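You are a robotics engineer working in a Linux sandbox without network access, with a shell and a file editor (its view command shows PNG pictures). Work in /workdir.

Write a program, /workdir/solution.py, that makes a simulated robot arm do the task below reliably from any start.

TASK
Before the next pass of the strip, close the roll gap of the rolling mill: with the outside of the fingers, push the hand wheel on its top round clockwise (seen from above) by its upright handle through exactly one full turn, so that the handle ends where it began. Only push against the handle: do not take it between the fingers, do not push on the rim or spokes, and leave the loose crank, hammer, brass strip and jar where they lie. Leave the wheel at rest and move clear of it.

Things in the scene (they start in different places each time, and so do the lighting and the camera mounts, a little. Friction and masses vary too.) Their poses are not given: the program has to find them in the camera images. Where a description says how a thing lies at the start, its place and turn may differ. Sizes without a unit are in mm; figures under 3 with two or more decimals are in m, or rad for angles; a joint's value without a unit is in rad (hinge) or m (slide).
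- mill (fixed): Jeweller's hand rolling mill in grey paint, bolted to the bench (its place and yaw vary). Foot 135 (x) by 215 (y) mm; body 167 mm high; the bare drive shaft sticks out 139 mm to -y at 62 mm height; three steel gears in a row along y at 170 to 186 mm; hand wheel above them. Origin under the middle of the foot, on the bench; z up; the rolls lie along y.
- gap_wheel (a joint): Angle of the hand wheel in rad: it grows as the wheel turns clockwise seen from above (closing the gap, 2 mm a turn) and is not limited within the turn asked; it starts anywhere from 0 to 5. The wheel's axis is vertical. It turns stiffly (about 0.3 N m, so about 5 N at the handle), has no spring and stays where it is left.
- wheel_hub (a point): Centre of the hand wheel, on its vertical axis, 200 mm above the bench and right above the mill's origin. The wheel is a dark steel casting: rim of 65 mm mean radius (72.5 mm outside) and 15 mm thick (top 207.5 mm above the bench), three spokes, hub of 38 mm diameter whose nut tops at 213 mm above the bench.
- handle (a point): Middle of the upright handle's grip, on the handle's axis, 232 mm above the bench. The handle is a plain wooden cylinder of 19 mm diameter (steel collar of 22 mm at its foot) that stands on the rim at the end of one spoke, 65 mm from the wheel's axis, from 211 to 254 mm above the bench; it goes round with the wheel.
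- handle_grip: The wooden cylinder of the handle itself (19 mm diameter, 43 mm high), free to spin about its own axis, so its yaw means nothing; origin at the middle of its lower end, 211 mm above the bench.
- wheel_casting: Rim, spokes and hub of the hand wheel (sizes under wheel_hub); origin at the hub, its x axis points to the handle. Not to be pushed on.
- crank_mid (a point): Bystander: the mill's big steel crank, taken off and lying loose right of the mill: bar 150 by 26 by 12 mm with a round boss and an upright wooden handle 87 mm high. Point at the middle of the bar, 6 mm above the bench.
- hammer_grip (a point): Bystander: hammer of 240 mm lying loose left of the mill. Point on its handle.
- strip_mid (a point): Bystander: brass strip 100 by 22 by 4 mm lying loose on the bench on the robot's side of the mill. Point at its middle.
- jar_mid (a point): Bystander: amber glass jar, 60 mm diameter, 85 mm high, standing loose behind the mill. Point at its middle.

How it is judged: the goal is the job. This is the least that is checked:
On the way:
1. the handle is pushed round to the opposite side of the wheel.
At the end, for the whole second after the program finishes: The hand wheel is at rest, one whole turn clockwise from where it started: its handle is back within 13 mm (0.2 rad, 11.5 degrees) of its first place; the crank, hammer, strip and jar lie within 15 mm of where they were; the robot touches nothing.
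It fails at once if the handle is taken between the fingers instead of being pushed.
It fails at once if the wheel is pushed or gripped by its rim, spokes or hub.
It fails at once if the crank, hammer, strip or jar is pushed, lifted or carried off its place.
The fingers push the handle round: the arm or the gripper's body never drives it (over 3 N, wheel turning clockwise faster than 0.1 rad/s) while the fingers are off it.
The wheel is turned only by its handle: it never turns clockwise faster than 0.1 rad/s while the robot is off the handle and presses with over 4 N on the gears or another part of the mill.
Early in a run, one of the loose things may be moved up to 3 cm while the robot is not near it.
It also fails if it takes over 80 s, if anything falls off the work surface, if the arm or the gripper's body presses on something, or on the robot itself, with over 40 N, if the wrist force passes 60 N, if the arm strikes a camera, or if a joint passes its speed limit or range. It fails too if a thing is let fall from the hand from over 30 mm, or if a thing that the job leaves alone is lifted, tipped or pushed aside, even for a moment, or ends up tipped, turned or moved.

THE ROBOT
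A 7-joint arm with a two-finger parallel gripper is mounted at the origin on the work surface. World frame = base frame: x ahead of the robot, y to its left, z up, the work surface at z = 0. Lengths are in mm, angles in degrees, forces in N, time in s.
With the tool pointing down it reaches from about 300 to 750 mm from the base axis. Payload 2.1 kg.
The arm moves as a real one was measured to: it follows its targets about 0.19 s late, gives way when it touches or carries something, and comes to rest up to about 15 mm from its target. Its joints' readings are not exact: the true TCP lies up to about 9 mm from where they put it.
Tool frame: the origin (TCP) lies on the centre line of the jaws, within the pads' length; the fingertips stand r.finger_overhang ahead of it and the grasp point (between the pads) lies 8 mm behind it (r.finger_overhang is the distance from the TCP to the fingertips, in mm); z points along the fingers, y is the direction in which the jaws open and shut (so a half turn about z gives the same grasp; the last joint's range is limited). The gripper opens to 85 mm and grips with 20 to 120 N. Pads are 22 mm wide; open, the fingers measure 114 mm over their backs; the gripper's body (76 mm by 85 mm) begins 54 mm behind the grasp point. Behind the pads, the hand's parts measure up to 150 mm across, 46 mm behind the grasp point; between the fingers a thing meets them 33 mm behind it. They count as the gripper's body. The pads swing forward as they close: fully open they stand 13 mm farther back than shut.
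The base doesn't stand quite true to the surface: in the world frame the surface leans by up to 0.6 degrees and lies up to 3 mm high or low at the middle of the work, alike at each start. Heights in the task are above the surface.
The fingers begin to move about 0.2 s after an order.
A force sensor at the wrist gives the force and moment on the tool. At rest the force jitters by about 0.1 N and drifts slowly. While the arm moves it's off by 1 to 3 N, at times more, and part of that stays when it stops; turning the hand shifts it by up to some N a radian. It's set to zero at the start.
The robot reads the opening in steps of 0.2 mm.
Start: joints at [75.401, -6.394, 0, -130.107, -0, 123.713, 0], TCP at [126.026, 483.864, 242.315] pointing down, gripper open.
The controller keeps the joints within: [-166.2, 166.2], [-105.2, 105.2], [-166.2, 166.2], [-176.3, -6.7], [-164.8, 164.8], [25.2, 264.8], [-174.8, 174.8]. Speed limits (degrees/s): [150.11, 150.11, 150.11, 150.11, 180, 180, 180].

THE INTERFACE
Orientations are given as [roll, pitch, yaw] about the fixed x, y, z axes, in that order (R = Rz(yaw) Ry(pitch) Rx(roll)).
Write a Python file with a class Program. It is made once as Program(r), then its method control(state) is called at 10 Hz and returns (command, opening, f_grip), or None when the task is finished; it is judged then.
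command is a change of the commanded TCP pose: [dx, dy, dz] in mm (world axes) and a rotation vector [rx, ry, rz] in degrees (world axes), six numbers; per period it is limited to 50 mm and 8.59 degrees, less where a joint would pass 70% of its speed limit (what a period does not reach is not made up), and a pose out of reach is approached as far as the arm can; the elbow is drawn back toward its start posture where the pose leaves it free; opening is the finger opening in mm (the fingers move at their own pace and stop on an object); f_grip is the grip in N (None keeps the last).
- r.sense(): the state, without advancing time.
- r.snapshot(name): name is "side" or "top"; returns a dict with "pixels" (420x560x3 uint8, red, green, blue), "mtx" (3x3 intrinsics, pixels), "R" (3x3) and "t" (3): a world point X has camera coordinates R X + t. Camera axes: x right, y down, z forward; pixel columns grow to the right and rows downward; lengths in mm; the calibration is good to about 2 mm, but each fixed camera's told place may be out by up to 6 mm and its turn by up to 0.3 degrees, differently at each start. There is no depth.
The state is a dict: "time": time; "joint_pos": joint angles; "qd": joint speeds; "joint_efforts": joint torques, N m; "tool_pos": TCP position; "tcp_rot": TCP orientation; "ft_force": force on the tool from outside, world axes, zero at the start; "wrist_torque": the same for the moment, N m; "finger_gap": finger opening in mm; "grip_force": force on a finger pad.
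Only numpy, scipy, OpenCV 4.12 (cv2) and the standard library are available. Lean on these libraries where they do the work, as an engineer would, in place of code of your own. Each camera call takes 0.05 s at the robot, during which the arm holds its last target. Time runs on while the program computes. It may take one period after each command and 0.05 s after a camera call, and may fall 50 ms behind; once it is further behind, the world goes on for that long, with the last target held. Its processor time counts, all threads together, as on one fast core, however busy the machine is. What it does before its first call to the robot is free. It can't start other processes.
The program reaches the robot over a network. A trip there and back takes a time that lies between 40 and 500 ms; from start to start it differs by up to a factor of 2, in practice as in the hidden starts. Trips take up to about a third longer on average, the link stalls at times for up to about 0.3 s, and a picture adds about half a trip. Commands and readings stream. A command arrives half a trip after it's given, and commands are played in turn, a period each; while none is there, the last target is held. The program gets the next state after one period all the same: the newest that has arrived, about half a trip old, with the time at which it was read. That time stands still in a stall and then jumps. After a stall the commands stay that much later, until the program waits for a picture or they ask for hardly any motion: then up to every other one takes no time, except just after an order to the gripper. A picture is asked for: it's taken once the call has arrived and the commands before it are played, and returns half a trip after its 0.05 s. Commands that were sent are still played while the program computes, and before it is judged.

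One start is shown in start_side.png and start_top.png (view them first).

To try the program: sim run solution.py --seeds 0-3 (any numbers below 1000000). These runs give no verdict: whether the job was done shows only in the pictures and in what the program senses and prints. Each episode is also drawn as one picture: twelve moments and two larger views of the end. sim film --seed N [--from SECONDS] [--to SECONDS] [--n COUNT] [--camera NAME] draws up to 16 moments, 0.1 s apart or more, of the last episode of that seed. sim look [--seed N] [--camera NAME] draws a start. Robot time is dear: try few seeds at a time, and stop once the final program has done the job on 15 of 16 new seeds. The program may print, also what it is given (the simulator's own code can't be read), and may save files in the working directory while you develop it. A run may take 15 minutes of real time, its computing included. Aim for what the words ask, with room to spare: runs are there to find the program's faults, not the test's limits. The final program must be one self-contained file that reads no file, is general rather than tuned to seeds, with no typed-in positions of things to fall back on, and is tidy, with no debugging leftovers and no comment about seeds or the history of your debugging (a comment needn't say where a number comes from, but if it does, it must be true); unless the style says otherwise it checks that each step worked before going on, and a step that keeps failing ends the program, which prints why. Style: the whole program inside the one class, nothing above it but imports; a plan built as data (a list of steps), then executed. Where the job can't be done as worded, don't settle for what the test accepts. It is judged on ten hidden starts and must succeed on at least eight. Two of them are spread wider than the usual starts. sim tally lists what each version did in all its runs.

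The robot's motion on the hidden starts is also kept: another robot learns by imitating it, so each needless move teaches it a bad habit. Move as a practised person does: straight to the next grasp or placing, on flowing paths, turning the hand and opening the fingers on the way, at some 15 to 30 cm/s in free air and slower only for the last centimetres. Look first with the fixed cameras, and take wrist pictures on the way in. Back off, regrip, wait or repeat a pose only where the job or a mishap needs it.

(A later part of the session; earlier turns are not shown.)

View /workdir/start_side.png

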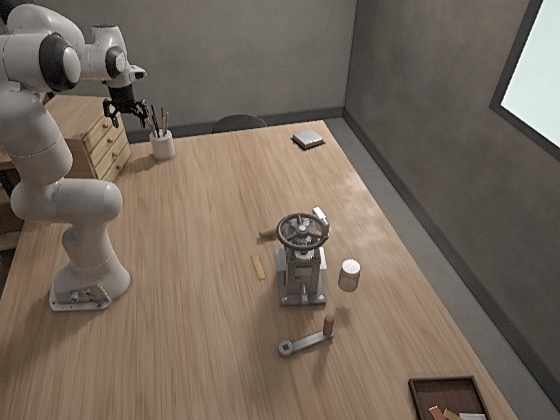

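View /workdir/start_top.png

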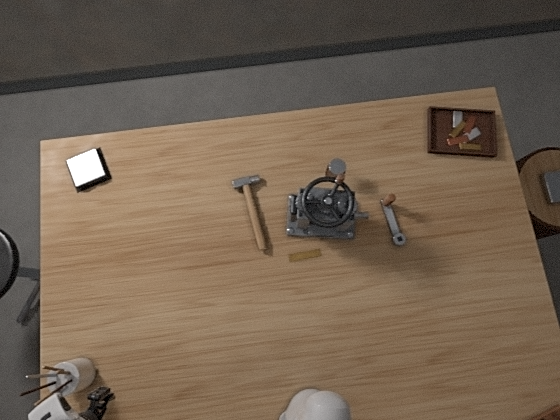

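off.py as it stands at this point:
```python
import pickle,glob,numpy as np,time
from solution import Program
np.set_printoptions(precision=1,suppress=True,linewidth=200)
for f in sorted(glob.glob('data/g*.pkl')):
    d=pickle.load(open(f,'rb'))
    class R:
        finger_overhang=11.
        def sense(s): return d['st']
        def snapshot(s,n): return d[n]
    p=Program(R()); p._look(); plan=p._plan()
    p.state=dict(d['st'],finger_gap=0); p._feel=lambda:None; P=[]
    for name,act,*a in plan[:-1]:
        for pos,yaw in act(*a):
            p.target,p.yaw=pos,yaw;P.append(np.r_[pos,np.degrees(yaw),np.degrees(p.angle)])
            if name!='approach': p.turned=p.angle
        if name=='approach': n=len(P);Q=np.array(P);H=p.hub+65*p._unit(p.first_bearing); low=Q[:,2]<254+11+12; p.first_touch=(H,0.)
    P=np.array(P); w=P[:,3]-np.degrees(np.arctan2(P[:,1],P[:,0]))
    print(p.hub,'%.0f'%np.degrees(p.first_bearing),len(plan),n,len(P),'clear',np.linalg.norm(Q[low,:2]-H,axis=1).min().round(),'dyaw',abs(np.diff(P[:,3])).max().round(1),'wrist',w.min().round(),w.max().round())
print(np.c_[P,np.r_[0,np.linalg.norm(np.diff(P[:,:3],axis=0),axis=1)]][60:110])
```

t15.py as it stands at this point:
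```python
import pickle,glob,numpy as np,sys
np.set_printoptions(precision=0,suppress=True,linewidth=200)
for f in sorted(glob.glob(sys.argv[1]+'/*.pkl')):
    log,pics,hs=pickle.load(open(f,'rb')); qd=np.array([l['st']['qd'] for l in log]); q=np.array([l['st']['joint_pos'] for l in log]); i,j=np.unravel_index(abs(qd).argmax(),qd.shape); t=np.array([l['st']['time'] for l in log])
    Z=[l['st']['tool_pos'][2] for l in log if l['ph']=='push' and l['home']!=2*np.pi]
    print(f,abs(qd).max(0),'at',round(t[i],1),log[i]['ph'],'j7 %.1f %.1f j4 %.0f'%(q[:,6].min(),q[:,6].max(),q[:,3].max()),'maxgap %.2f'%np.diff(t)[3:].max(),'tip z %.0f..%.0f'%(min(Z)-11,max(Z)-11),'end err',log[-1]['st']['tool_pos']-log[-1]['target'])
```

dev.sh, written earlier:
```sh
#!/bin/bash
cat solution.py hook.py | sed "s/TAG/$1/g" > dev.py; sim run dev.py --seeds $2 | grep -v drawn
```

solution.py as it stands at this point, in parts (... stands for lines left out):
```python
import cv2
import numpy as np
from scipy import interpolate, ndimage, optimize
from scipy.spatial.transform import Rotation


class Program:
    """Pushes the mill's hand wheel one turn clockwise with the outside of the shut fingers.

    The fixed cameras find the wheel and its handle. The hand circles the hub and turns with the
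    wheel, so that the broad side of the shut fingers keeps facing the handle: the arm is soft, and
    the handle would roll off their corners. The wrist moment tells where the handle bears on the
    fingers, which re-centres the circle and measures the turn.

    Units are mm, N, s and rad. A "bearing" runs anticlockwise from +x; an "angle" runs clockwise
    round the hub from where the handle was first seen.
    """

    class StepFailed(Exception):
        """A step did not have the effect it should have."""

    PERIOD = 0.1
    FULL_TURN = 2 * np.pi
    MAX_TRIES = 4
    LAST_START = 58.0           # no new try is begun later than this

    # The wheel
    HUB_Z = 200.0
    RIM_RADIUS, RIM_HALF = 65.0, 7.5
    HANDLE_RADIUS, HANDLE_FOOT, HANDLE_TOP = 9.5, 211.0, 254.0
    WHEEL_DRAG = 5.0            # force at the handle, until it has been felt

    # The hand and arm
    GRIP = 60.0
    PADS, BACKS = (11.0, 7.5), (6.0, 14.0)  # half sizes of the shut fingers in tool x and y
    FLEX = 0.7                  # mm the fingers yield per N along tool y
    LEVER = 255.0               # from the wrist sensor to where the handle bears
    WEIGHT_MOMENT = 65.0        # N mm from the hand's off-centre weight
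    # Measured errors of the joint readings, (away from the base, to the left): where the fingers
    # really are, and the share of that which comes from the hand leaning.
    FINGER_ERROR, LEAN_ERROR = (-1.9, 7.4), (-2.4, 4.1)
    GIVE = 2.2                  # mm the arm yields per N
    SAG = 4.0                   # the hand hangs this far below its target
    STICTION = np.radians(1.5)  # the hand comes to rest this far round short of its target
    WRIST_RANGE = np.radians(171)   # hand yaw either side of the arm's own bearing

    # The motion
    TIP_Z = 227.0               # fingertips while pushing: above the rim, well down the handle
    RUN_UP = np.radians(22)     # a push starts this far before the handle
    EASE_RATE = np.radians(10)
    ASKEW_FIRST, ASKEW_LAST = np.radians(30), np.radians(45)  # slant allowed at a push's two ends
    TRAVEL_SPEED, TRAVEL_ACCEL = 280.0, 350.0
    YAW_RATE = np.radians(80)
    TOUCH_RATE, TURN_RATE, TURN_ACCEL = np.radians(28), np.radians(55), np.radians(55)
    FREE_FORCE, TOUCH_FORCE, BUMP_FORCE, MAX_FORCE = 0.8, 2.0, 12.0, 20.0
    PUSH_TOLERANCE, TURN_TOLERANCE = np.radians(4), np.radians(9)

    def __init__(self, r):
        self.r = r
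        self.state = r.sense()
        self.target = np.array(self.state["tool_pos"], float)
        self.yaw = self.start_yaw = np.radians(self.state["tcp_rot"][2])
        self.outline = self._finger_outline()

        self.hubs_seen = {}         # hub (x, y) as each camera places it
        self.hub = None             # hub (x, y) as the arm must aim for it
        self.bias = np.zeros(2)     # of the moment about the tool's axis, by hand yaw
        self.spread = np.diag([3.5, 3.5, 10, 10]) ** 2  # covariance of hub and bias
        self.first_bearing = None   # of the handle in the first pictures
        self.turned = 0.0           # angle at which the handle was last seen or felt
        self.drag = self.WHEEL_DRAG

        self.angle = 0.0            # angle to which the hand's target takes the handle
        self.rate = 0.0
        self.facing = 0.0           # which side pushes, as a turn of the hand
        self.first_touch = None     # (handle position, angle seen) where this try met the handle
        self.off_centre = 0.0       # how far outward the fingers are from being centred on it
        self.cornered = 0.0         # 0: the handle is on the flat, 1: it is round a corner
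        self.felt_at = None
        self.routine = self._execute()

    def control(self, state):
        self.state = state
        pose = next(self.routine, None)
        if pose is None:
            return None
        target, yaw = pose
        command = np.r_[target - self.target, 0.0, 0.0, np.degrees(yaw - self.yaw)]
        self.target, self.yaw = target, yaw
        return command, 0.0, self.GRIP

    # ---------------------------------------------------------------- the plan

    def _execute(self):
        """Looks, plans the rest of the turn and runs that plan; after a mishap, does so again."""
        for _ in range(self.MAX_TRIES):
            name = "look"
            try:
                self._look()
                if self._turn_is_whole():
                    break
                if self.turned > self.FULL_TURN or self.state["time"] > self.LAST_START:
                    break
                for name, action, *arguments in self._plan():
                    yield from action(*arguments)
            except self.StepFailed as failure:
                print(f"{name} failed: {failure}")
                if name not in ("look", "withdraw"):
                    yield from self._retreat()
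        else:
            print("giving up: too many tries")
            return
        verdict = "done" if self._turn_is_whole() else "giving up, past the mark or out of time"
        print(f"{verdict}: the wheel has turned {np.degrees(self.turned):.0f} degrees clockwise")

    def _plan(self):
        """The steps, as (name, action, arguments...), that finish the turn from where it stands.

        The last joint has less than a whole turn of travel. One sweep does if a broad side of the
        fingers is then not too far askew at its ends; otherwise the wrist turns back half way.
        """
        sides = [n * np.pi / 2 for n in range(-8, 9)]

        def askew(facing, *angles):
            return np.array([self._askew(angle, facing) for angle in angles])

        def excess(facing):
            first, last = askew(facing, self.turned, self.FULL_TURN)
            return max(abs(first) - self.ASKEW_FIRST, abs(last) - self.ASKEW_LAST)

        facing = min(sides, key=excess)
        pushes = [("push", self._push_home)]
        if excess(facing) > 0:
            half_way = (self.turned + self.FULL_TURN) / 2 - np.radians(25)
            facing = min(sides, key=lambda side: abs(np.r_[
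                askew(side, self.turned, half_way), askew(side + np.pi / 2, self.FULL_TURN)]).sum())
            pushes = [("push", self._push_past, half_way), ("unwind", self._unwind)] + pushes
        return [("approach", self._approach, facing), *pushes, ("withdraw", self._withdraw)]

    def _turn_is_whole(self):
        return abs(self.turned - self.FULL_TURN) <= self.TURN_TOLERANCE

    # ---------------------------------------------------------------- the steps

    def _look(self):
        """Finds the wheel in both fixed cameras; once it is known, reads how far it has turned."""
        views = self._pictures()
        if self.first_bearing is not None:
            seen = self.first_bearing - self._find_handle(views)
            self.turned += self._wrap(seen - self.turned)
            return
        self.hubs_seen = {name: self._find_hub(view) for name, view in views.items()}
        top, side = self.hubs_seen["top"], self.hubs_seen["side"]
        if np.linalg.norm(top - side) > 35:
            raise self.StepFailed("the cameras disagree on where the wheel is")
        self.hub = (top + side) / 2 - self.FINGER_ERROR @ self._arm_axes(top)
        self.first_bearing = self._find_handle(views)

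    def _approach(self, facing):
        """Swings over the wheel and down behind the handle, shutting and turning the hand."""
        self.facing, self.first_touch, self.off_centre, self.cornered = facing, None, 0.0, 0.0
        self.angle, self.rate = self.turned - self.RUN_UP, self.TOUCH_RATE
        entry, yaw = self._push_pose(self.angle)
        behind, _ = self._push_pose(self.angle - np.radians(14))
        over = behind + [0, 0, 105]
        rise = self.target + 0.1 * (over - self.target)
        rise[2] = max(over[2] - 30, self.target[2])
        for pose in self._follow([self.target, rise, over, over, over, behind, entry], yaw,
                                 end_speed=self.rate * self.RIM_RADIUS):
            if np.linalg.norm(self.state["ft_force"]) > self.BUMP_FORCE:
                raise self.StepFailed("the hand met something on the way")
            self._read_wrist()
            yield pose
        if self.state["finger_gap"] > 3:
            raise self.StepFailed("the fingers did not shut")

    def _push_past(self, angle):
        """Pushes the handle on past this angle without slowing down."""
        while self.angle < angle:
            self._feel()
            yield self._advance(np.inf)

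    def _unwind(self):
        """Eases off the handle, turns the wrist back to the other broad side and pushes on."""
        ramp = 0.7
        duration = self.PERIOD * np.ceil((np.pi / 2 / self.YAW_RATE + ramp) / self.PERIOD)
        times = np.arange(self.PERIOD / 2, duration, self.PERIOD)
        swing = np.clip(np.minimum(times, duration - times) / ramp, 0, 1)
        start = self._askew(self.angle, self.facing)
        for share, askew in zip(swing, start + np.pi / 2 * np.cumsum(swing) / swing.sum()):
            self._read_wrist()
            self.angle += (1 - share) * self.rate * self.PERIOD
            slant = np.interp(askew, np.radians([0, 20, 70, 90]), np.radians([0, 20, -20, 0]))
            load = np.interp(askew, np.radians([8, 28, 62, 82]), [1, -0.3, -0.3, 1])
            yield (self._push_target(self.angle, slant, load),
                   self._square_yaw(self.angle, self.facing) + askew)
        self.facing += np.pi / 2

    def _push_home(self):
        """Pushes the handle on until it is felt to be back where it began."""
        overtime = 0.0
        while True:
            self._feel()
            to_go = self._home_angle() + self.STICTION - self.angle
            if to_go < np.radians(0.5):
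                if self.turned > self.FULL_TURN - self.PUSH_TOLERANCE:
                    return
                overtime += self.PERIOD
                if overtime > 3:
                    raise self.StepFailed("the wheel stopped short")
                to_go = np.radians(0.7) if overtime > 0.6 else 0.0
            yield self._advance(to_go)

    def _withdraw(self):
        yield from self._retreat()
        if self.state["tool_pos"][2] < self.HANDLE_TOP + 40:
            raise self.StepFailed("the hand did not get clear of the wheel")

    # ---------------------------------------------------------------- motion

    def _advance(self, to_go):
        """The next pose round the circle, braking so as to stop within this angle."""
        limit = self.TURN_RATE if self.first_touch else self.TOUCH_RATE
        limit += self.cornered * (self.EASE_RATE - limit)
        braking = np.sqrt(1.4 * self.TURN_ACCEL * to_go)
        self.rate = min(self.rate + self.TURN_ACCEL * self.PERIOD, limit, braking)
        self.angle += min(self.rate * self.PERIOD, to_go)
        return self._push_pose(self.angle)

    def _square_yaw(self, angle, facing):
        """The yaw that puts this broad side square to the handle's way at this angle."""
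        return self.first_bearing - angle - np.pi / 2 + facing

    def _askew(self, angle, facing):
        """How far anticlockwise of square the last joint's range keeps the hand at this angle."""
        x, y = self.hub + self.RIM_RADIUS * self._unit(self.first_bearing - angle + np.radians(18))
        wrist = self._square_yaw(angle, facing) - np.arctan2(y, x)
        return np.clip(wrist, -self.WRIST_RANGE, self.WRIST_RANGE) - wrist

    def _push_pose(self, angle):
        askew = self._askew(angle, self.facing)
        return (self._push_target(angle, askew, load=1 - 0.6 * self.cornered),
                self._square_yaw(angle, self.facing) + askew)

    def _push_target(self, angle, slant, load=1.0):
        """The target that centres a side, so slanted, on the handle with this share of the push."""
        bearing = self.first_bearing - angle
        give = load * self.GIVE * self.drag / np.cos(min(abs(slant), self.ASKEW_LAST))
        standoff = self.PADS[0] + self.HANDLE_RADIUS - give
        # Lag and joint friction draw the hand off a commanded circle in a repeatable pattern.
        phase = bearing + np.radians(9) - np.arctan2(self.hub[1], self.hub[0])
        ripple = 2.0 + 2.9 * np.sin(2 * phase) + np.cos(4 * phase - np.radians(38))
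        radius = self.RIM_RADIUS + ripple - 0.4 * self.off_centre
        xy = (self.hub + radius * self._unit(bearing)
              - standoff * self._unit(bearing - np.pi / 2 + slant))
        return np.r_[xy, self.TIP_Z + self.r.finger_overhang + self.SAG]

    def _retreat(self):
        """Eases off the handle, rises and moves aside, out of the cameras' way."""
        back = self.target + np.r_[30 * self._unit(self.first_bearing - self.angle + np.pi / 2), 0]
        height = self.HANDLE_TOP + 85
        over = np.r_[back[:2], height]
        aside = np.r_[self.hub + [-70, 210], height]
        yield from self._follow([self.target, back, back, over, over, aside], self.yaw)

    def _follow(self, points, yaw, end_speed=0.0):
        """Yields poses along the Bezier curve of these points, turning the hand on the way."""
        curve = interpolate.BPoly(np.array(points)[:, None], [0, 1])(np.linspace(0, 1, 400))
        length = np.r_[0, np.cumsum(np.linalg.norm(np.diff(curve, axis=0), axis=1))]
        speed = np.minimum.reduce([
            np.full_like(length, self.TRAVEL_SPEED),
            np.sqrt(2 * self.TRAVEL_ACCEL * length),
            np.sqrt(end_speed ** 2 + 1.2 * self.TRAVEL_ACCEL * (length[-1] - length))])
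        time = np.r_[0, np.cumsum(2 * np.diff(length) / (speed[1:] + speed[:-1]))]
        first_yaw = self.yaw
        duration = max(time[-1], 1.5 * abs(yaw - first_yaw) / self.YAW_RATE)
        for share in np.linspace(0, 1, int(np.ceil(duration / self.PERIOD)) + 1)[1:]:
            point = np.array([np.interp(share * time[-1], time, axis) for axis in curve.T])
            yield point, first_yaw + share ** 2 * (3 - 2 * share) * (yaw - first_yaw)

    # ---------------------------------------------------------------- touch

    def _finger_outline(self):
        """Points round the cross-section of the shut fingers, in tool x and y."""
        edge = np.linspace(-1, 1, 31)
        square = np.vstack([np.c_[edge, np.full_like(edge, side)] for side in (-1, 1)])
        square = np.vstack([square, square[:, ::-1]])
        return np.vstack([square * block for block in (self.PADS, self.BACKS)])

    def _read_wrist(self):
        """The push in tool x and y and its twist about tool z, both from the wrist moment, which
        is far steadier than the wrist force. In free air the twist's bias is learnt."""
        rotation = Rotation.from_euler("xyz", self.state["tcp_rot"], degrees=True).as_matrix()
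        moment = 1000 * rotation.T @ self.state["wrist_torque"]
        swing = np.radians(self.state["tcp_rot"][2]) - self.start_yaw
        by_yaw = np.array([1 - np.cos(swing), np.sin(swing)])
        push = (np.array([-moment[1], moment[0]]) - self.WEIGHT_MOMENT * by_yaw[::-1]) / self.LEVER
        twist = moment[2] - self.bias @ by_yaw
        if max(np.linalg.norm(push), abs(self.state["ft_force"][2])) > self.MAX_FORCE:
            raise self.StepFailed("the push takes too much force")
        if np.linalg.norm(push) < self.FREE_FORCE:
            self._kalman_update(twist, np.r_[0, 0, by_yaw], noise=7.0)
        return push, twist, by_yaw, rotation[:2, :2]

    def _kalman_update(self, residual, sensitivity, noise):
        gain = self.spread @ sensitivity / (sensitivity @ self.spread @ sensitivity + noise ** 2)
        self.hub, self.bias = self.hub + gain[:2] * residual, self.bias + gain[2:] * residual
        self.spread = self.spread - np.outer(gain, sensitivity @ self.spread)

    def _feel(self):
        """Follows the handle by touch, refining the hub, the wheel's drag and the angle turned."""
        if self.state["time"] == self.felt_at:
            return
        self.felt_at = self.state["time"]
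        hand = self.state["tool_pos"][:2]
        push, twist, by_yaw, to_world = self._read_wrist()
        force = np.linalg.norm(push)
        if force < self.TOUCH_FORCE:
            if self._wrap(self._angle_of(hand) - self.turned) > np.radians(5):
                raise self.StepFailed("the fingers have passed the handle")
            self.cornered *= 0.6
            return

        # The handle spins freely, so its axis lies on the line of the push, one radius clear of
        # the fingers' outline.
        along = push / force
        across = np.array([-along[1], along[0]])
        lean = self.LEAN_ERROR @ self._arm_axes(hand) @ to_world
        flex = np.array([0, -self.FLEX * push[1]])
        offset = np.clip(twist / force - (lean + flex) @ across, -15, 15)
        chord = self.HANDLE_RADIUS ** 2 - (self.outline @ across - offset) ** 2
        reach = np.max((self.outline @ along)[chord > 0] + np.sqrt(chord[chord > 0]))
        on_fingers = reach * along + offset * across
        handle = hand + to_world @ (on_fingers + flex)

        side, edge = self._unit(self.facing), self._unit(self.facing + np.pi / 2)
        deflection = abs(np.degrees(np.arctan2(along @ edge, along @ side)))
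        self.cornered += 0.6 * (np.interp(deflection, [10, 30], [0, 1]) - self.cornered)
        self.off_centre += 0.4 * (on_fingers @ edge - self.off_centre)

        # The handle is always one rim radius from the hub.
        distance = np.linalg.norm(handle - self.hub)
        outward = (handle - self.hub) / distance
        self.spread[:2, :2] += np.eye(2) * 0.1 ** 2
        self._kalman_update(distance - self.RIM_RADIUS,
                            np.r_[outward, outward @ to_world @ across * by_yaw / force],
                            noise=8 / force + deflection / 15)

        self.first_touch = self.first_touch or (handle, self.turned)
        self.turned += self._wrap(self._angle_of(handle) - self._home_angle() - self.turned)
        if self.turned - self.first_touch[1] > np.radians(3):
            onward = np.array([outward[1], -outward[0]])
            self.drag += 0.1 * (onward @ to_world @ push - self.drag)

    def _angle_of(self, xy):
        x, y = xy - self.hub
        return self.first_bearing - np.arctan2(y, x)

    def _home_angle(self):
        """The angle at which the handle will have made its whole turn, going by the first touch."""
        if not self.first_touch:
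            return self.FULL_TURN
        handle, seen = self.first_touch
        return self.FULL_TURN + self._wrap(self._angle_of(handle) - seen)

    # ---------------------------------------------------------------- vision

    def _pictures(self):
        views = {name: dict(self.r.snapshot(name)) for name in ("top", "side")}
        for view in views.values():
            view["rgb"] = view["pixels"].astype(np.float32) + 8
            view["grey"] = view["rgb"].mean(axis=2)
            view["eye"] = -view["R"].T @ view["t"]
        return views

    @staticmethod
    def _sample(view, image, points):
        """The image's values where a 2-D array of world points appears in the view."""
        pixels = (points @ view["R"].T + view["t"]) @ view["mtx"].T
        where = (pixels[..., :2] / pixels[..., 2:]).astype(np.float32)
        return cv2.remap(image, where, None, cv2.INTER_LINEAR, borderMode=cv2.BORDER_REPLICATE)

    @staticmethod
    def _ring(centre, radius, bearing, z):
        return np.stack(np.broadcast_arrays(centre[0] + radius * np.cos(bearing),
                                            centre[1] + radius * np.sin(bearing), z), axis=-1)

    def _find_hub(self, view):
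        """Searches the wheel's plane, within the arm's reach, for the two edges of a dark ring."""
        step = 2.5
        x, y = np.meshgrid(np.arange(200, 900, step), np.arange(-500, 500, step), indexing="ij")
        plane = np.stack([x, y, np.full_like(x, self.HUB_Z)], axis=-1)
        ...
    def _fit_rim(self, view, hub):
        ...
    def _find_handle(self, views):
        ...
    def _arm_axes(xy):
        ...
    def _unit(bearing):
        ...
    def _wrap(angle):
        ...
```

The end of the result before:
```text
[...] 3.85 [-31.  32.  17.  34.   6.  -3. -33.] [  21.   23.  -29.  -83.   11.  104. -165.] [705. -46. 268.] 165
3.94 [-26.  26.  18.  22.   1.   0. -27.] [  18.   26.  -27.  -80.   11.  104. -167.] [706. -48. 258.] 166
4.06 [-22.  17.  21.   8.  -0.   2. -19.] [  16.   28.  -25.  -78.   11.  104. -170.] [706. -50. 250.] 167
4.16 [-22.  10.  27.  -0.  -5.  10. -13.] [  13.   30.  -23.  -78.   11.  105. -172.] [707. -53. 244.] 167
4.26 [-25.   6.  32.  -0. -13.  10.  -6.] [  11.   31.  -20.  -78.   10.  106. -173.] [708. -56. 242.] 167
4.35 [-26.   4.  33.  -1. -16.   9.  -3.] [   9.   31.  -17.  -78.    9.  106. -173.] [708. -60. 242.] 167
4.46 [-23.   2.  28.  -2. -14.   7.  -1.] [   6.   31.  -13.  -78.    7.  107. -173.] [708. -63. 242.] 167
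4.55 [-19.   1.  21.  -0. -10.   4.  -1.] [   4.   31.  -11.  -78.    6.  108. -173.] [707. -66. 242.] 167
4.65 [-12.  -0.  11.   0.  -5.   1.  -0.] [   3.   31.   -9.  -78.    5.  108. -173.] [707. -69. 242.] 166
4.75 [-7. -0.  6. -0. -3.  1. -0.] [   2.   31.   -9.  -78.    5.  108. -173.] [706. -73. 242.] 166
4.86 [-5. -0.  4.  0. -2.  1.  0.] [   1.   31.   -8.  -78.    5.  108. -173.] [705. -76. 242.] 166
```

```bash
cd /workdir; cp solution.py v3.py; python3 - <<'E'
s=open('solution.py').read()
vision=s[s.index("    # ---------------------------------------------------------------- vision"):]
head='''import cv2
import numpy as np
from scipy import interpolate, ndimage, optimize
from scipy.spatial.transform import Rotation


class Program:
    """Pushes the mill's hand wheel one turn clockwise with the outside of the shut fingers.

    The fixed cameras find the wheel and its handle. The hand circles the hub and turns with the
    wheel, so that one flat side of the shut fingers keeps facing the handle: the arm is soft, and
    the handle would roll off their corners. The wrist moment tells where the handle bears on the
    fingers, which re-centres the circle and measures the turn. The cameras confirm the result.

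    Units are mm, N, s and rad. A "bearing" runs anticlockwise from +x; an "angle" runs clockwise
    round the hub from where the handle was first seen.
    """

    class StepFailed(Exception):
        """A step did not have the effect it should have."""

    PERIOD = 0.1
    FULL_TURN, QUARTER_TURN = 2 * np.pi, np.pi / 2
    MAX_FAILURES = 4
    LAST_START = 60.0           # no new push is begun later than this

    # The wheel
    HUB_Z = 200.0
    RIM_RADIUS, RIM_HALF = 65.0, 7.5
    HANDLE_RADIUS, HANDLE_FOOT, HANDLE_TOP = 9.5, 211.0, 254.0
    WHEEL_DRAG = 5.0            # force at the handle, until it has been felt

    # The hand
    GRIP = 60.0
    PADS, BACKS = (11.0, 7.5), (6.0, 14.0)  # half sizes of the shut fingers in tool x and y
    FLEX = 0.7                  # mm the fingers yield per N along tool y
    LEVER = 255.0               # from the wrist sensor to where the handle bears
    WEIGHT_MOMENT = 65.0        # N mm from the hand's off-centre weight

    # The arm, as measured. Pairs are (away from the base, to the left).
    FINGER_ERROR = (-1.9, 7.4)  # where the fingers are, from where the joint readings put them
    LEAN_ERROR = (-2.4, 4.1)    # the part of that which comes from the hand leaning
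    LANDING_ERROR = (-3.0, 0.0)     # where the hand comes down, from its target
    GIVE = 2.2                  # mm the hand yields per N
    SAG = 4.0                   # the hand hangs this far below its target
    STICTION = np.radians(1.5)  # the hand comes to rest this far round short of its target
    WRIST_RANGE = np.radians(166)   # hand yaw either side of the arm's own bearing

    # The motion
    TIP_Z = 227.0               # fingertips while pushing: above the rim, well down the handle
    RUN_UP = np.radians(22)     # a push starts this far before the handle
    ASKEW_FIRST, ASKEW_LAST = np.radians([30, 45])  # slant allowed at the two ends of a sweep
    TRAVEL_SPEED, TRAVEL_ACCEL = 280.0, 350.0
    YAW_RATE = np.radians(80)
    EASE_RATE, TOUCH_RATE, TURN_RATE, TURN_ACCEL = np.radians([10, 28, 55, 55])
    FREE_FORCE, TOUCH_FORCE, BUMP_FORCE, MAX_FORCE = 0.8, 2.0, 12.0, 20.0
    FELT_TOLERANCE, SEEN_TOLERANCE = np.radians([4, 9])

    def __init__(self, r):
        self.r = r
        self.state = r.sense()
        self.target = np.array(self.state["tool_pos"], float)
        self.yaw = self.start_yaw = np.radians(self.state["tcp_rot"][2])
        self.outline = self._finger_outline()

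        # What is known of the wheel
        self.hubs_seen = {}         # hub (x, y) as each camera places it
        self.first_bearing = None   # of the handle in the first pictures
        self.hub = None             # hub (x, y) as the arm must aim for it
        self.bias = np.zeros(2)     # of the moment about the tool's axis, by hand yaw
        self.spread = np.diag([3.5, 3.5, 10, 10]) ** 2  # covariance of hub and bias
        self.turned = 0.0           # angle at which the handle was last seen or felt
        self.drag = self.WHEEL_DRAG

        # The push under way
        self.angle = 0.0            # angle to which the hand's target takes the handle
        self.landing_angle = 0.0
        self.rate = 0.0
        self.facing = 0.0           # direction in the tool frame of the side that pushes
        self.first_touch = None     # (handle position, angle seen) when the fingers met it
        self.off_centre = 0.0       # how far outward the fingers are from centred on the handle
        self.cornered = 0.0         # 0: the handle is on the flat, 1: it is round a corner
        self.felt_at = None

        self.routine = self._execute()

    def control(self, state):
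        self.state = state
        pose = next(self.routine, None)
        if pose is None:
            return None
        target, yaw = pose
        command = np.r_[target - self.target, 0.0, 0.0, np.degrees(yaw - self.yaw)]
        self.target, self.yaw = target, yaw
        return command, 0.0, self.GRIP

    # ---------------------------------------------------------------- the plan

    def _execute(self):
        """Looks, plans what is left of the turn and runs that plan, until the turn is seen whole."""
        failures = 0
        while failures < self.MAX_FAILURES:
            name = "look"
            try:
                self._look()
                report = f"the wheel has turned {np.degrees(self.turned):.0f} degrees clockwise"
                if abs(self.turned - self.FULL_TURN) <= self.SEEN_TOLERANCE:
                    print(f"done: {report}")
                    return
                if self.turned > self.FULL_TURN or self.state["time"] > self.LAST_START:
                    print(f"giving up at {self.state['time']:.0f} s: {report}")
                    return
                for name, action, *arguments in self._plan():
                    yield from action(*arguments)
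            except self.StepFailed as failure:
                print(f"{name} failed: {failure}")
                failures += 1
                if name not in ("look", "withdraw"):
                    yield from self._retreat()
        print("giving up: too many failed steps")

    def _plan(self):
        """The steps, as (name, action, arguments...), that finish the turn from where it stands.

        The last joint has less than a whole turn of travel. One sweep does if some side of the
        fingers is then not too far askew at its ends; otherwise the side is changed half way.
        """
        sides = self.QUARTER_TURN * np.arange(-8, 9)
        half_way = (self.turned + self.FULL_TURN) / 2 - np.radians(25)

        def one_sweep_excess(side):
            return max(abs(self._askew(self.turned, side)) - self.ASKEW_FIRST,
                       abs(self._askew(self.FULL_TURN, side)) - self.ASKEW_LAST)

        def two_sweep_askew(side):
            return (abs(self._askew(self.turned, side))
                    + abs(self._askew(self.FULL_TURN, side + self.QUARTER_TURN)))

        facing, pushes = min(sides, key=one_sweep_excess), [("push home", self._push_home)]
        if one_sweep_excess(facing) > 0:
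            facing = min(sides, key=two_sweep_askew)
            pushes = [("push half way", self._push_past, half_way),
                      ("change side", self._change_side), *pushes]
        return [("approach", self._approach, facing), *pushes, ("withdraw", self._withdraw)]

    # ---------------------------------------------------------------- the steps

    def _look(self):
        """Finds the wheel in both fixed cameras; once it is known, reads how far it has turned."""
        views = self._pictures()
        if self.first_bearing is not None:
            seen = self.first_bearing - self._find_handle(views)
            self.turned += self._wrap(seen - self.turned)
            return
        self.hubs_seen = {name: self._find_hub(view) for name, view in views.items()}
        top, side = self.hubs_seen["top"], self.hubs_seen["side"]
        if np.linalg.norm(top - side) > 35:
            raise self.StepFailed("the cameras disagree on where the wheel is")
        self.hub = (top + side) / 2 - self.FINGER_ERROR @ self._arm_axes(top)
        self.first_bearing = self._find_handle(views)

    def _approach(self, facing):
        """Swings over the wheel and down behind the handle, shutting and turning the hand."""
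        self.facing, self.first_touch, self.off_centre, self.cornered = facing, None, 0.0, 0.0
        self.angle = self.landing_angle = self.turned - self.RUN_UP
        self.rate = self.TOUCH_RATE
        entry, yaw = self._push_pose(self.angle)
        behind, _ = self._push_pose(self.angle - np.radians(14))
        over = behind + [0, 0, 105]
        rise = self.target + 0.1 * (over - self.target)
        rise[2] = max(over[2] - 30, self.target[2])
        for pose in self._follow([self.target, rise, over, over, over, behind, entry], yaw,
                                 end_speed=self.rate * self.RIM_RADIUS):
            if np.linalg.norm(self.state["ft_force"]) > self.BUMP_FORCE:
                raise self.StepFailed("the hand met something on the way")
            self._read_wrist()
            yield pose
        if self.state["finger_gap"] > 3:
            raise self.StepFailed("the fingers did not shut")

    def _push_past(self, angle):
        """Pushes the handle on past this angle without slowing down."""
        while self.angle < angle:
            yield self._advance(np.inf)

    def _change_side(self):
        """Eases the push and turns the wrist back, rolling the next side on to the handle."""
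        ramp = 0.7
        periods = np.ceil((self.QUARTER_TURN / self.YAW_RATE + ramp) / self.PERIOD)
        times = (np.arange(periods) + 0.5) * self.PERIOD
        pace = np.clip(np.minimum(times, times[::-1]) / ramp, 0, 1)
        for share, askew in zip(pace, self.QUARTER_TURN * np.cumsum(pace) / pace.sum()):
            self._feel()
            self.angle += (1 - share) * self.rate * self.PERIOD
            slant = np.radians(np.interp(np.degrees(askew), [0, 20, 70, 90], [0, 20, -20, 0]))
            load = np.interp(np.degrees(askew), [8, 28, 62, 82], [1, -0.3, -0.3, 1])
            yield (self._push_target(self.angle, slant, load),
                   self._square_yaw(self.angle, self.facing) + askew)
        self.facing += self.QUARTER_TURN

    def _push_home(self):
        """Pushes the handle on until it is felt to be back where it began."""
        overtime = 0.0
        while True:
            to_go = self._home_angle() + self.STICTION - self.angle
            if to_go < np.radians(0.5):
                if self.first_touch and self.turned > self.FULL_TURN - self.FELT_TOLERANCE:
                    return
                overtime += self.PERIOD
                if overtime > 3:
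                    raise self.StepFailed("the wheel stopped short")
                to_go = np.radians(0.7) if overtime > 0.6 else 0.0  # let the arm catch up first
            yield self._advance(to_go)

    def _withdraw(self):
        yield from self._retreat()
        if self.state["tool_pos"][2] < self.HANDLE_TOP + 40:
            raise self.StepFailed("the hand did not get clear of the wheel")

    # ---------------------------------------------------------------- motion

    def _advance(self, to_go):
        """The next pose round the circle, braking so as to stop within this angle.

        While the handle is round a corner of the fingers, the push slows and slackens so that the
        hand can slide back under it.
        """
        cornered = 0.0
        contact = self._feel()
        if contact:
            on_fingers, along = contact
            edge = self._unit(self.facing + self.QUARTER_TURN)
            cornered = np.interp(along @ self._unit(self.facing), np.cos(np.radians([30, 10])), [1, 0])
            self.off_centre += 0.4 * (on_fingers @ edge - self.off_centre)
        self.cornered += 0.5 * (cornered - self.cornered)

        limit = self.TURN_RATE if self.first_touch else self.TOUCH_RATE
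        limit += self.cornered * (self.EASE_RATE - limit)
        braking = np.sqrt(1.4 * self.TURN_ACCEL * to_go)
        self.rate = min(self.rate + self.TURN_ACCEL * self.PERIOD, limit, braking)
        self.angle += min(self.rate * self.PERIOD, to_go)
        return self._push_pose(self.angle)

    def _square_yaw(self, angle, facing):
        """The yaw that puts this side of the fingers square to the handle's way at this angle."""
        return self.first_bearing - angle - self.QUARTER_TURN + facing

    def _askew(self, angle, facing):
        """How far anticlockwise of square the last joint's range keeps the hand at this angle."""
        hand = self.hub + self.RIM_RADIUS * self._unit(self.first_bearing - angle + np.radians(18))
        wrist = self._square_yaw(angle, facing) - self._bearing(hand)
        return np.clip(wrist, -self.WRIST_RANGE, self.WRIST_RANGE) - wrist

    def _push_pose(self, angle):
        askew = self._askew(angle, self.facing)
        return (self._push_target(angle, askew, load=1 - 0.6 * self.cornered),
                self._square_yaw(angle, self.facing) + askew)

    def _push_target(self, angle, slant, load):
        """The target that centres a side, so slanted, on the handle with this share of the push."""
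        bearing = self.first_bearing - angle
        give = load * self.GIVE * self.drag / np.cos(min(abs(slant), self.ASKEW_LAST))
        standoff = self.PADS[0] + self.HANDLE_RADIUS - give
        # Lag and joint friction draw the hand off its path in a repeatable way: in where it lands
        # and, once it is under way, in a ripple round the circle.
        landing = np.interp(np.degrees(angle - self.landing_angle), [30, 70], [1, 0])
        phase = bearing + np.radians(9) - self._bearing(self.hub)
        ripple = (2.3 - 3.0 * landing + 2.6 * np.sin(2 * phase)
                  + np.cos(4 * phase - np.radians(32)))
        xy = (self.hub + (self.RIM_RADIUS + ripple - 0.35 * self.off_centre) * self._unit(bearing)
              - standoff * self._unit(bearing - self.QUARTER_TURN + slant)
              - landing * (self.LANDING_ERROR @ self._arm_axes(self.hub)))
        return np.r_[xy, self.TIP_Z + self.r.finger_overhang + self.SAG]

    def _retreat(self):
        """Backs off whatever it pushes, rises and moves aside, out of the cameras' way."""
        push, _, _, to_world = self._read_wrist()
        back = self.target.copy()
        if np.linalg.norm(push) > self.TOUCH_FORCE:
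            back[:2] = self.state["tool_pos"][:2] - 16 * to_world @ push / np.linalg.norm(push)
        over = np.r_[back[:2], self.HANDLE_TOP + 85]
        aside = np.r_[self.hub + [-70, 210], over[2]]
        relaxed = self.WRIST_RANGE - np.radians(20)
        yaw = self._bearing(aside) + np.clip(self.yaw - self._bearing(aside), -relaxed, relaxed)
        yield from self._follow([self.target, back, back, over, over, aside], yaw)

    def _follow(self, points, yaw, end_speed=0.0):
        """Yields poses along the Bezier curve of these points, turning the hand on the way."""
        curve = interpolate.BPoly(np.array(points)[:, None], [0, 1])(np.linspace(0, 1, 400))
        length = np.r_[0, np.cumsum(np.linalg.norm(np.diff(curve, axis=0), axis=1) + 1e-6)]
        speed = np.minimum.reduce([
            np.full_like(length, self.TRAVEL_SPEED),
            np.sqrt(2 * self.TRAVEL_ACCEL * length),
            np.sqrt(end_speed ** 2 + 1.2 * self.TRAVEL_ACCEL * (length[-1] - length))])
        time = np.r_[0, np.cumsum(2 * np.diff(length) / (speed[1:] + speed[:-1]))]
        first_yaw = self.yaw
        duration = max(time[-1], 1.5 * abs(yaw - first_yaw) / self.YAW_RATE)
        for share in np.linspace(0, 1, int(np.ceil(duration / self.PERIOD)) + 1)[1:]:
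            point = np.array([np.interp(share * time[-1], time, axis) for axis in curve.T])
            yield point, first_yaw + share ** 2 * (3 - 2 * share) * (yaw - first_yaw)

    # ---------------------------------------------------------------- touch

    def _finger_outline(self):
        """Points round the cross-section of the shut fingers, in tool x and y."""
        edge = np.linspace(-1, 1, 31)
        square = np.vstack([np.c_[edge, np.full_like(edge, side)] for side in (-1, 1)])
        square = np.vstack([square, square[:, ::-1]])
        return np.vstack([square * block for block in (self.PADS, self.BACKS)])

    def _read_wrist(self):
        """The push in tool x and y and its twist about tool z, both from the wrist moment, which
        is far steadier than the wrist force. In free air the twist's bias is learnt."""
        rotation = Rotation.from_euler("xyz", self.state["tcp_rot"], degrees=True).as_matrix()
        moment = 1000 * rotation.T @ self.state["wrist_torque"]
        swing = np.radians(self.state["tcp_rot"][2]) - self.start_yaw
        by_yaw = np.array([1 - np.cos(swing), np.sin(swing)])
        push = (np.array([-moment[1], moment[0]]) - self.WEIGHT_MOMENT * by_yaw[::-1]) / self.LEVER
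        twist = moment[2] - self.bias @ by_yaw
        if np.linalg.norm(push) < self.FREE_FORCE:
            self._kalman_update(twist, np.r_[0, 0, by_yaw], noise=7.0)
        return push, twist, by_yaw, rotation[:2, :2]

    def _kalman_update(self, residual, sensitivity, noise):
        gain = self.spread @ sensitivity / (sensitivity @ self.spread @ sensitivity + noise ** 2)
        self.hub, self.bias = self.hub + gain[:2] * residual, self.bias + gain[2:] * residual
        self.spread = self.spread - np.outer(gain, sensitivity @ self.spread)

    def _feel(self):
        """Follows the handle by touch, refining the hub, the wheel's drag and the angle turned.

        Returns the handle's place and the direction of the push in tool x and y, or None if there
        is no fresh reading of it.
        """
        if self.state["time"] == self.felt_at:
            return None
        self.felt_at = self.state["time"]
        hand = self.state["tool_pos"][:2]
        push, twist, by_yaw, to_world = self._read_wrist()
        force = np.linalg.norm(push)
        if max(force, abs(self.state["ft_force"][2])) > self.MAX_FORCE:
            raise self.StepFailed("the push takes too much force")
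        if force < self.TOUCH_FORCE:
            if self._wrap(self._angle_of(hand) - self.turned) > np.radians(8):
                raise self.StepFailed("the fingers have passed the handle")
            return None

        # The handle spins freely, so its axis lies on the line of the push, one radius clear of
        # the fingers' outline.
        along = push / force
        across = np.array([-along[1], along[0]])
        lean = self.LEAN_ERROR @ self._arm_axes(hand) @ to_world
        flex = np.array([0, -self.FLEX * push[1]])
        offset = np.clip(twist / force - (lean + flex) @ across, -15, 15)
        chord = self.HANDLE_RADIUS ** 2 - (self.outline @ across - offset) ** 2
        reach = np.max((self.outline @ along)[chord > 0] + np.sqrt(chord[chord > 0]))
        on_fingers = reach * along + offset * across
        handle = hand + to_world @ (on_fingers + flex)

        # It is always one rim radius from the hub. Light and corner contacts are trusted less.
        distance = np.linalg.norm(handle - self.hub)
        outward = (handle - self.hub) / distance
        self.spread[:2, :2] += np.eye(2) * 0.1 ** 2
        self._kalman_update(distance - self.RIM_RADIUS,
                            np.r_[outward, outward @ to_world @ across * by_yaw / force],
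                            noise=8 / force + 4 * min(abs(along)))

        self.first_touch = self.first_touch or (handle, self.turned)
        advance = self._wrap(self._angle_of(handle) - self._home_angle() - self.turned)
        self.turned += advance
        if advance > np.radians(2):
            onward = np.array([outward[1], -outward[0]])
            self.drag += 0.1 * (onward @ to_world @ push - self.drag)
        return on_fingers, along

    def _angle_of(self, xy):
        return self.first_bearing - self._bearing(xy - self.hub)

    def _home_angle(self):
        """The angle at which the handle will have made its whole turn, going by the first touch."""
        if not self.first_touch:
            return self.FULL_TURN
        handle, seen = self.first_touch
        return self.FULL_TURN + self._wrap(self._angle_of(handle) - seen)

'''
vision=vision.replace('''    @staticmethod
    def _arm_axes(''','''    # ---------------------------------------------------------------- geometry

    @staticmethod
    def _bearing(point):
        return np.arctan2(point[1], point[0])

    @staticmethod
    def _arm_axes(''')
open('solution.py','w').write(head+vision)
E
python3 off.py | head -16; ./dev.sh e 9-20; python3 an.py runs/e; cp m.png m2.png; python3 t15.py runs/e; python3 truth.py runs/e
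```

View /workdir/m2.png

```text
[524.5  50.1] 308 5 36 124 clear 36.0 dyaw 7.5 wrist -144.0 147.0
[ 611.9 -123.3] 123 5 39 127 clear 33.0 dyaw 7.5 wrist -141.0 155.0
[513.5  30.6] 176 3 34 110 clear 32.0 dyaw 5.5 wrist -168.0 165.0
[636.4 -70. ] 342 3 40 116 clear 34.0 dyaw 5.5 wrist -165.0 167.0
[642.7 180.6] 332 5 36 124 clear 35.0 dyaw 7.5 wrist -132.0 159.0
[603.7  -6.5] 164 3 36 112 clear 33.0 dyaw 5.5 wrist -167.0 165.0
[471.1 116.6] 265 3 33 109 clear 36.0 dyaw 5.5 wrist -166.0 167.0
[640.6 -37.9] 53 5 37 125 clear 31.0 dyaw 7.5 wrist -130.0 163.0
[704.9  23.9] 184 3 39 115 clear 31.0 dyaw 5.5 wrist -167.0 165.0
[442.2  60.1] 112 3 30 106 clear 26.0 dyaw 5.5 wrist -167.0 166.0
[ 612.1 -126. ] 184 5 41 129 clear 36.0 dyaw 7.5 wrist -163.0 132.0
[508.1  21.5] 292 5 36 124 clear 36.0 dyaw 7.5 wrist -156.0 136.0
[448.5 230.3] 268 3 30 106 clear 37.0 dyaw 5.5 wrist -166.0 167.0
[631.3 221.2] 327 5 35 123 clear 36.0 dyaw 7.5 wrist -140.0 152.0
[ 620.1 -156.1] 167 3 41 117 clear 31.0 dyaw 5.5 wrist -167.0 165.0
[652.2 158.8] 171 3 34 110 clear 34.0 dyaw 5.5 wrist -167.0 165.0
seed 9: ran (17.61 s)
  peaks (forces smoothed over 0.04 s; joint_speed as a share of its limit): {'wrist_N': 5.77, 'joint_speed': 0.38}
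  printed:
    hub [705.  24.] steps 3 bearing 184 facing 90 askew -18..10
    push end felt 357.0 t 13.1 hub shift [ 2.4 -6.3] bias [-7. 11.] drag 5.0
    done: the wheel has turned 361 degrees clockwise
seed 10: ran (18.41 s)
  peaks (forces smoothed over 0.04 s; joint_speed as a share of its limit): {'wrist_N': 5.51, 'joint_speed': 0.4}
  printed:
    hub [ 612. -126.] steps 5 bearing 184 facing 0 askew 0..0
    push end felt 356.6 t 14.1 hub shift [  1.8 -12.8] bias [ 5. 10.] drag 5.0
    done: the wheel has turned 362 degrees clockwise
seed 11: ran (18.04 s)
  peaks (forces smoothed over 0.04 s; joint_speed as a share of its limit): {'wrist_N': 5.71, 'joint_speed': 0.4}
  printed:
    hub [508.  21.] steps 5 bearing 292 facing -90 askew 0..0
    push end felt 357.3 t 13.7 hub shift [ 8.2 -9.2] bias [1. 4.] drag 5.2
    done: the wheel has turned 360 degrees clockwise
seed 12: ran (15.97 s)
  peaks (forces smoothed over 0.04 s; joint_speed as a share of its limit): {'wrist_N': 6.41, 'joint_speed': 0.48}
  printed:
    hub [448. 230.] steps 3 bearing 268 facing 0 askew 0..36
    push end felt 357.3 t 11.6 hub shift [ 10.  -11.2] bias [-9.  9.] drag 5.4
    done: the wheel has turned 364 degrees clockwise
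seed 13: ran (18.55 s)
  peaks (forces smoothed over 0.04 s; joint_speed as a share of its limit): {'wrist_N': 5.66, 'joint_speed': 0.4}
  printed:
    hub [631. 221.] steps 5 bearing 327 facing -90 askew 0..0
    push end felt 356.9 t 14.0 hub shift [ 3.4 -9.6] bias [10. -3.] drag 5.1
    done: the wheel has turned 360 degrees clockwise
seed 14: ran (16.56 s)
  peaks (forces smoothed over 0.04 s; joint_speed as a share of its limit): {'wrist_N': 5.71, 'joint_speed': 0.37}
  printed:
    hub [ 620. -156.] steps 3 bearing 167 facing 90 askew -17..11
    push end felt 356.8 t 12.5 hub shift [ 1.1 -9.1] bias [-6.  6.] drag 5.1
    done: the wheel has turned 361 degrees clockwise
seed 15: ran (16.09 s)
  peaks (forces smoothed over 0.04 s; joint_speed as a share of its limit): {'wrist_N': 6.03, 'joint_speed': 0.43}
  printed:
    hub [652. 159.] steps 3 bearing 171 facing 90 askew 0..37
    push end felt 356.9 t 11.9 hub shift [ 5.7 -7.7] bias [ 1. -1.] drag 5.0
    done: the wheel has turned 362 degrees clockwise
seed 16: ran (16.21 s)
  peaks (forces smoothed over 0.04 s; joint_speed as a share of its limit): {'wrist_N': 5.97, 'joint_speed': 0.37}
  printed:
    hub [488. -62.] steps 3 bearing 184 facing 90 askew -29..0
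    push end felt 356.3 t 12.0 hub shift [ 4.1 -4.4] bias [ 4. -7.] drag 4.9
    done: the wheel has turned 362 degrees clockwise
seed 17: ran (18.61 s, 0.05 s of it while the program computed)
  peaks (forces smoothed over 0.04 s; joint_speed as a share of its limit): {'wrist_N': 5.78, 'joint_speed': 0.41}
  printed:
    hub [ 525. -145.] steps 5 bearing 307 facing -90 askew 0..0
    push end felt 356.4 t 14.2 hub shift [  4.1 -11.3] bias [-8.  2.] drag 5.1
    done: the wheel has turned 359 degrees clockwise
seed 18: ran (18.37 s)
  peaks (forces smoothed over 0.04 s; joint_speed as a share of its limit): {'wrist_N': 5.75, 'joint_speed': 0.41}
  printed:
    hub [667. -19.] steps 5 bearing 49 facing 180 askew 0..0
    push end felt 357.0 t 14.1 hub shift [  2.2 -12.1] bias [12. -7.] drag 5.0
    done: the wheel has turned 362 degrees clockwise
seed 19: ran (18.02 s)
  peaks (forces smoothed over 0.04 s; joint_speed as a share of its limit): {'wrist_N': 7.5, 'joint_speed': 0.41}
  printed:
    hub [637. 136.] steps 3 bearing 253 facing 0 askew 0..37
    push end felt 358.5 t 13.6 hub shift [  2.3 -10.7] bias [-2.  4.] drag 5.2
    done: the wheel has turned 363 degrees clockwise
seed 20: ran (17.14 s)
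  peaks (forces smoothed over 0.04 s; joint_speed as a share of its limit): {'wrist_N': 5.9, 'joint_speed': 0.39}
  printed:
    hub [606.   3.] steps 3 bearing 248 facing 0 askew 0..30
    push end felt 357.2 t 12.8 hub shift [ 1.2 -1.4] bias [-10.  10.] drag 5.3
    done: the wheel has turned 364 degrees clockwise
12 run
runs/e/448_233.pkl [16. 19. 20. 26.  8. 27. 86.] at 2.4 in j7 -163.1 166.2 j4 -108 maxgap 0.24 tip z 227..228 end err [  3. -16.  -5.]
runs/e/486_-55.pkl [22. 34. 20. 20. 16. 29. 66.] at 3.0 in j7 -156.3 165.0 j4 -118 maxgap 0.23 tip z 231..231 end err [ -1. -19.  -5.]
runs/e/503_26.pkl [20. 30. 18. 25. 18. 24. 72.] at 9.2 push j7 -135.7 161.3 j4 -113 maxgap 0.24 tip z 226..228 end err [ 15. -17.  -5.]
runs/e/521_-135.pkl [28. 43. 18. 33. 30. 22. 72.] at 9.8 push j7 -169.2 142.6 j4 -101 maxgap 0.21 tip z 224..226 end err [ 15. -20.  -3.]
runs/e/602_11.pkl [28. 38. 19. 34. 25. 25. 69.] at 3.4 in j7 -170.4 163.9 j4 -92 maxgap 0.26 tip z 226..226 end err [ 11. -14.  -5.]
runs/e/611_-123.pkl [24. 41. 17. 32. 28. 25. 71.] at 9.9 push j7 -135.1 161.9 j4 -85 maxgap 0.28 tip z 226..228 end err [  8. -23.  -6.]
runs/e/620_-146.pkl [24. 43. 20. 31. 32. 25. 66.] at 3.6 in j7 -167.9 164.4 j4 -81 maxgap 0.12 tip z 225..226 end err [ 7. -8. -6.]
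runs/e/631_227.pkl [30. 37. 17. 52. 11. 26. 72.] at 9.6 push j7 -152.8 146.8 j4 -64 maxgap 0.22 tip z 225..226 end err [ 23. -22.  -6.]
runs/e/634_145.pkl [29. 34. 19. 38. 17. 26. 73.] at 3.2 in j7 -169.7 163.2 j4 -78 maxgap 0.20 tip z 226..227 end err [  2. -18.  -4.]
runs/e/650_167.pkl [23. 28. 20. 27. 15. 27. 77.] at 2.5 in j7 -167.2 163.5 j4 -68 maxgap 0.31 tip z 228..229 end err [ -3. -25.  -5.]
runs/e/664_-13.pkl [29. 36. 19. 39. 18. 20. 73.] at 9.8 push j7 -160.9 143.3 j4 -72 maxgap 0.24 tip z 227..229 end err [ 24. -24.  -5.]
runs/e/710_32.pkl [30. 37. 19. 37. 22. 25. 69.] at 3.4 in j7 -169.3 162.6 j4 -49 maxgap 0.14 tip z 224..225 end err [ -3. -22.  -5.]
runs/e/448_233.pkl img [4.5 5. ] program 4.0 felt -2.7 home 3.0 | pre-touch radial err 0.4 outward [-0. -1.] n 10
runs/e/486_-55.pkl img [2. 1.] program 2.0 felt -3.7 home 1.3 | pre-touch radial err 2.7 outward [-0.8 -0.5] n 7
runs/e/503_26.pkl img [ 0.5 -0.5] program 0.0 felt -2.7 home 7.0 | pre-touch radial err 1.4 outward [ 0.7 -0.7] n 12
runs/e/521_-135.pkl img [-2.  -0.5] program -1.0 felt -3.6 home 2.7 | pre-touch radial err 1.7 outward [ 1.  -0.3] n 10
runs/e/602_11.pkl img [2.5 2. ] program 4.0 felt -2.8 home 3.7 | pre-touch radial err -1.1 outward [-0. -1.] n 13
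runs/e/611_-123.pkl img [2.  3.5] program 2.0 felt -3.4 home 1.2 | pre-touch radial err -3.0 outward [-0.7 -0.7] n 9
runs/e/620_-146.pkl img [1.  0.5] program 1.0 felt -3.2 home -2.1 | pre-touch radial err 0.6 outward [-0.9 -0.5] n 5
runs/e/631_227.pkl img [-0.5 -0.5] program 0.0 felt -3.1 home 8.5 | pre-touch radial err 1.7 outward [ 0.8 -0.7] n 15
runs/e/634_145.pkl img [1.5 1.5] program 3.0 felt -1.5 home 5.1 | pre-touch radial err -1.6 outward [-0.2 -1. ] n 13
runs/e/650_167.pkl img [0.5 0. ] program 2.0 felt -3.1 home -5.1 | pre-touch radial err 4.0 outward [-1. -0.] n 7
runs/e/664_-13.pkl img [2. 3.] program 2.0 felt -3.0 home 1.0 | pre-touch radial err -2.3 outward [0.5 0.9] n 13
runs/e/710_32.pkl img [0.5 0.5] program 1.0 felt -3.0 home -4.7 | pre-touch radial err -2.3 outward [-0.9 -0.5] n 6
```

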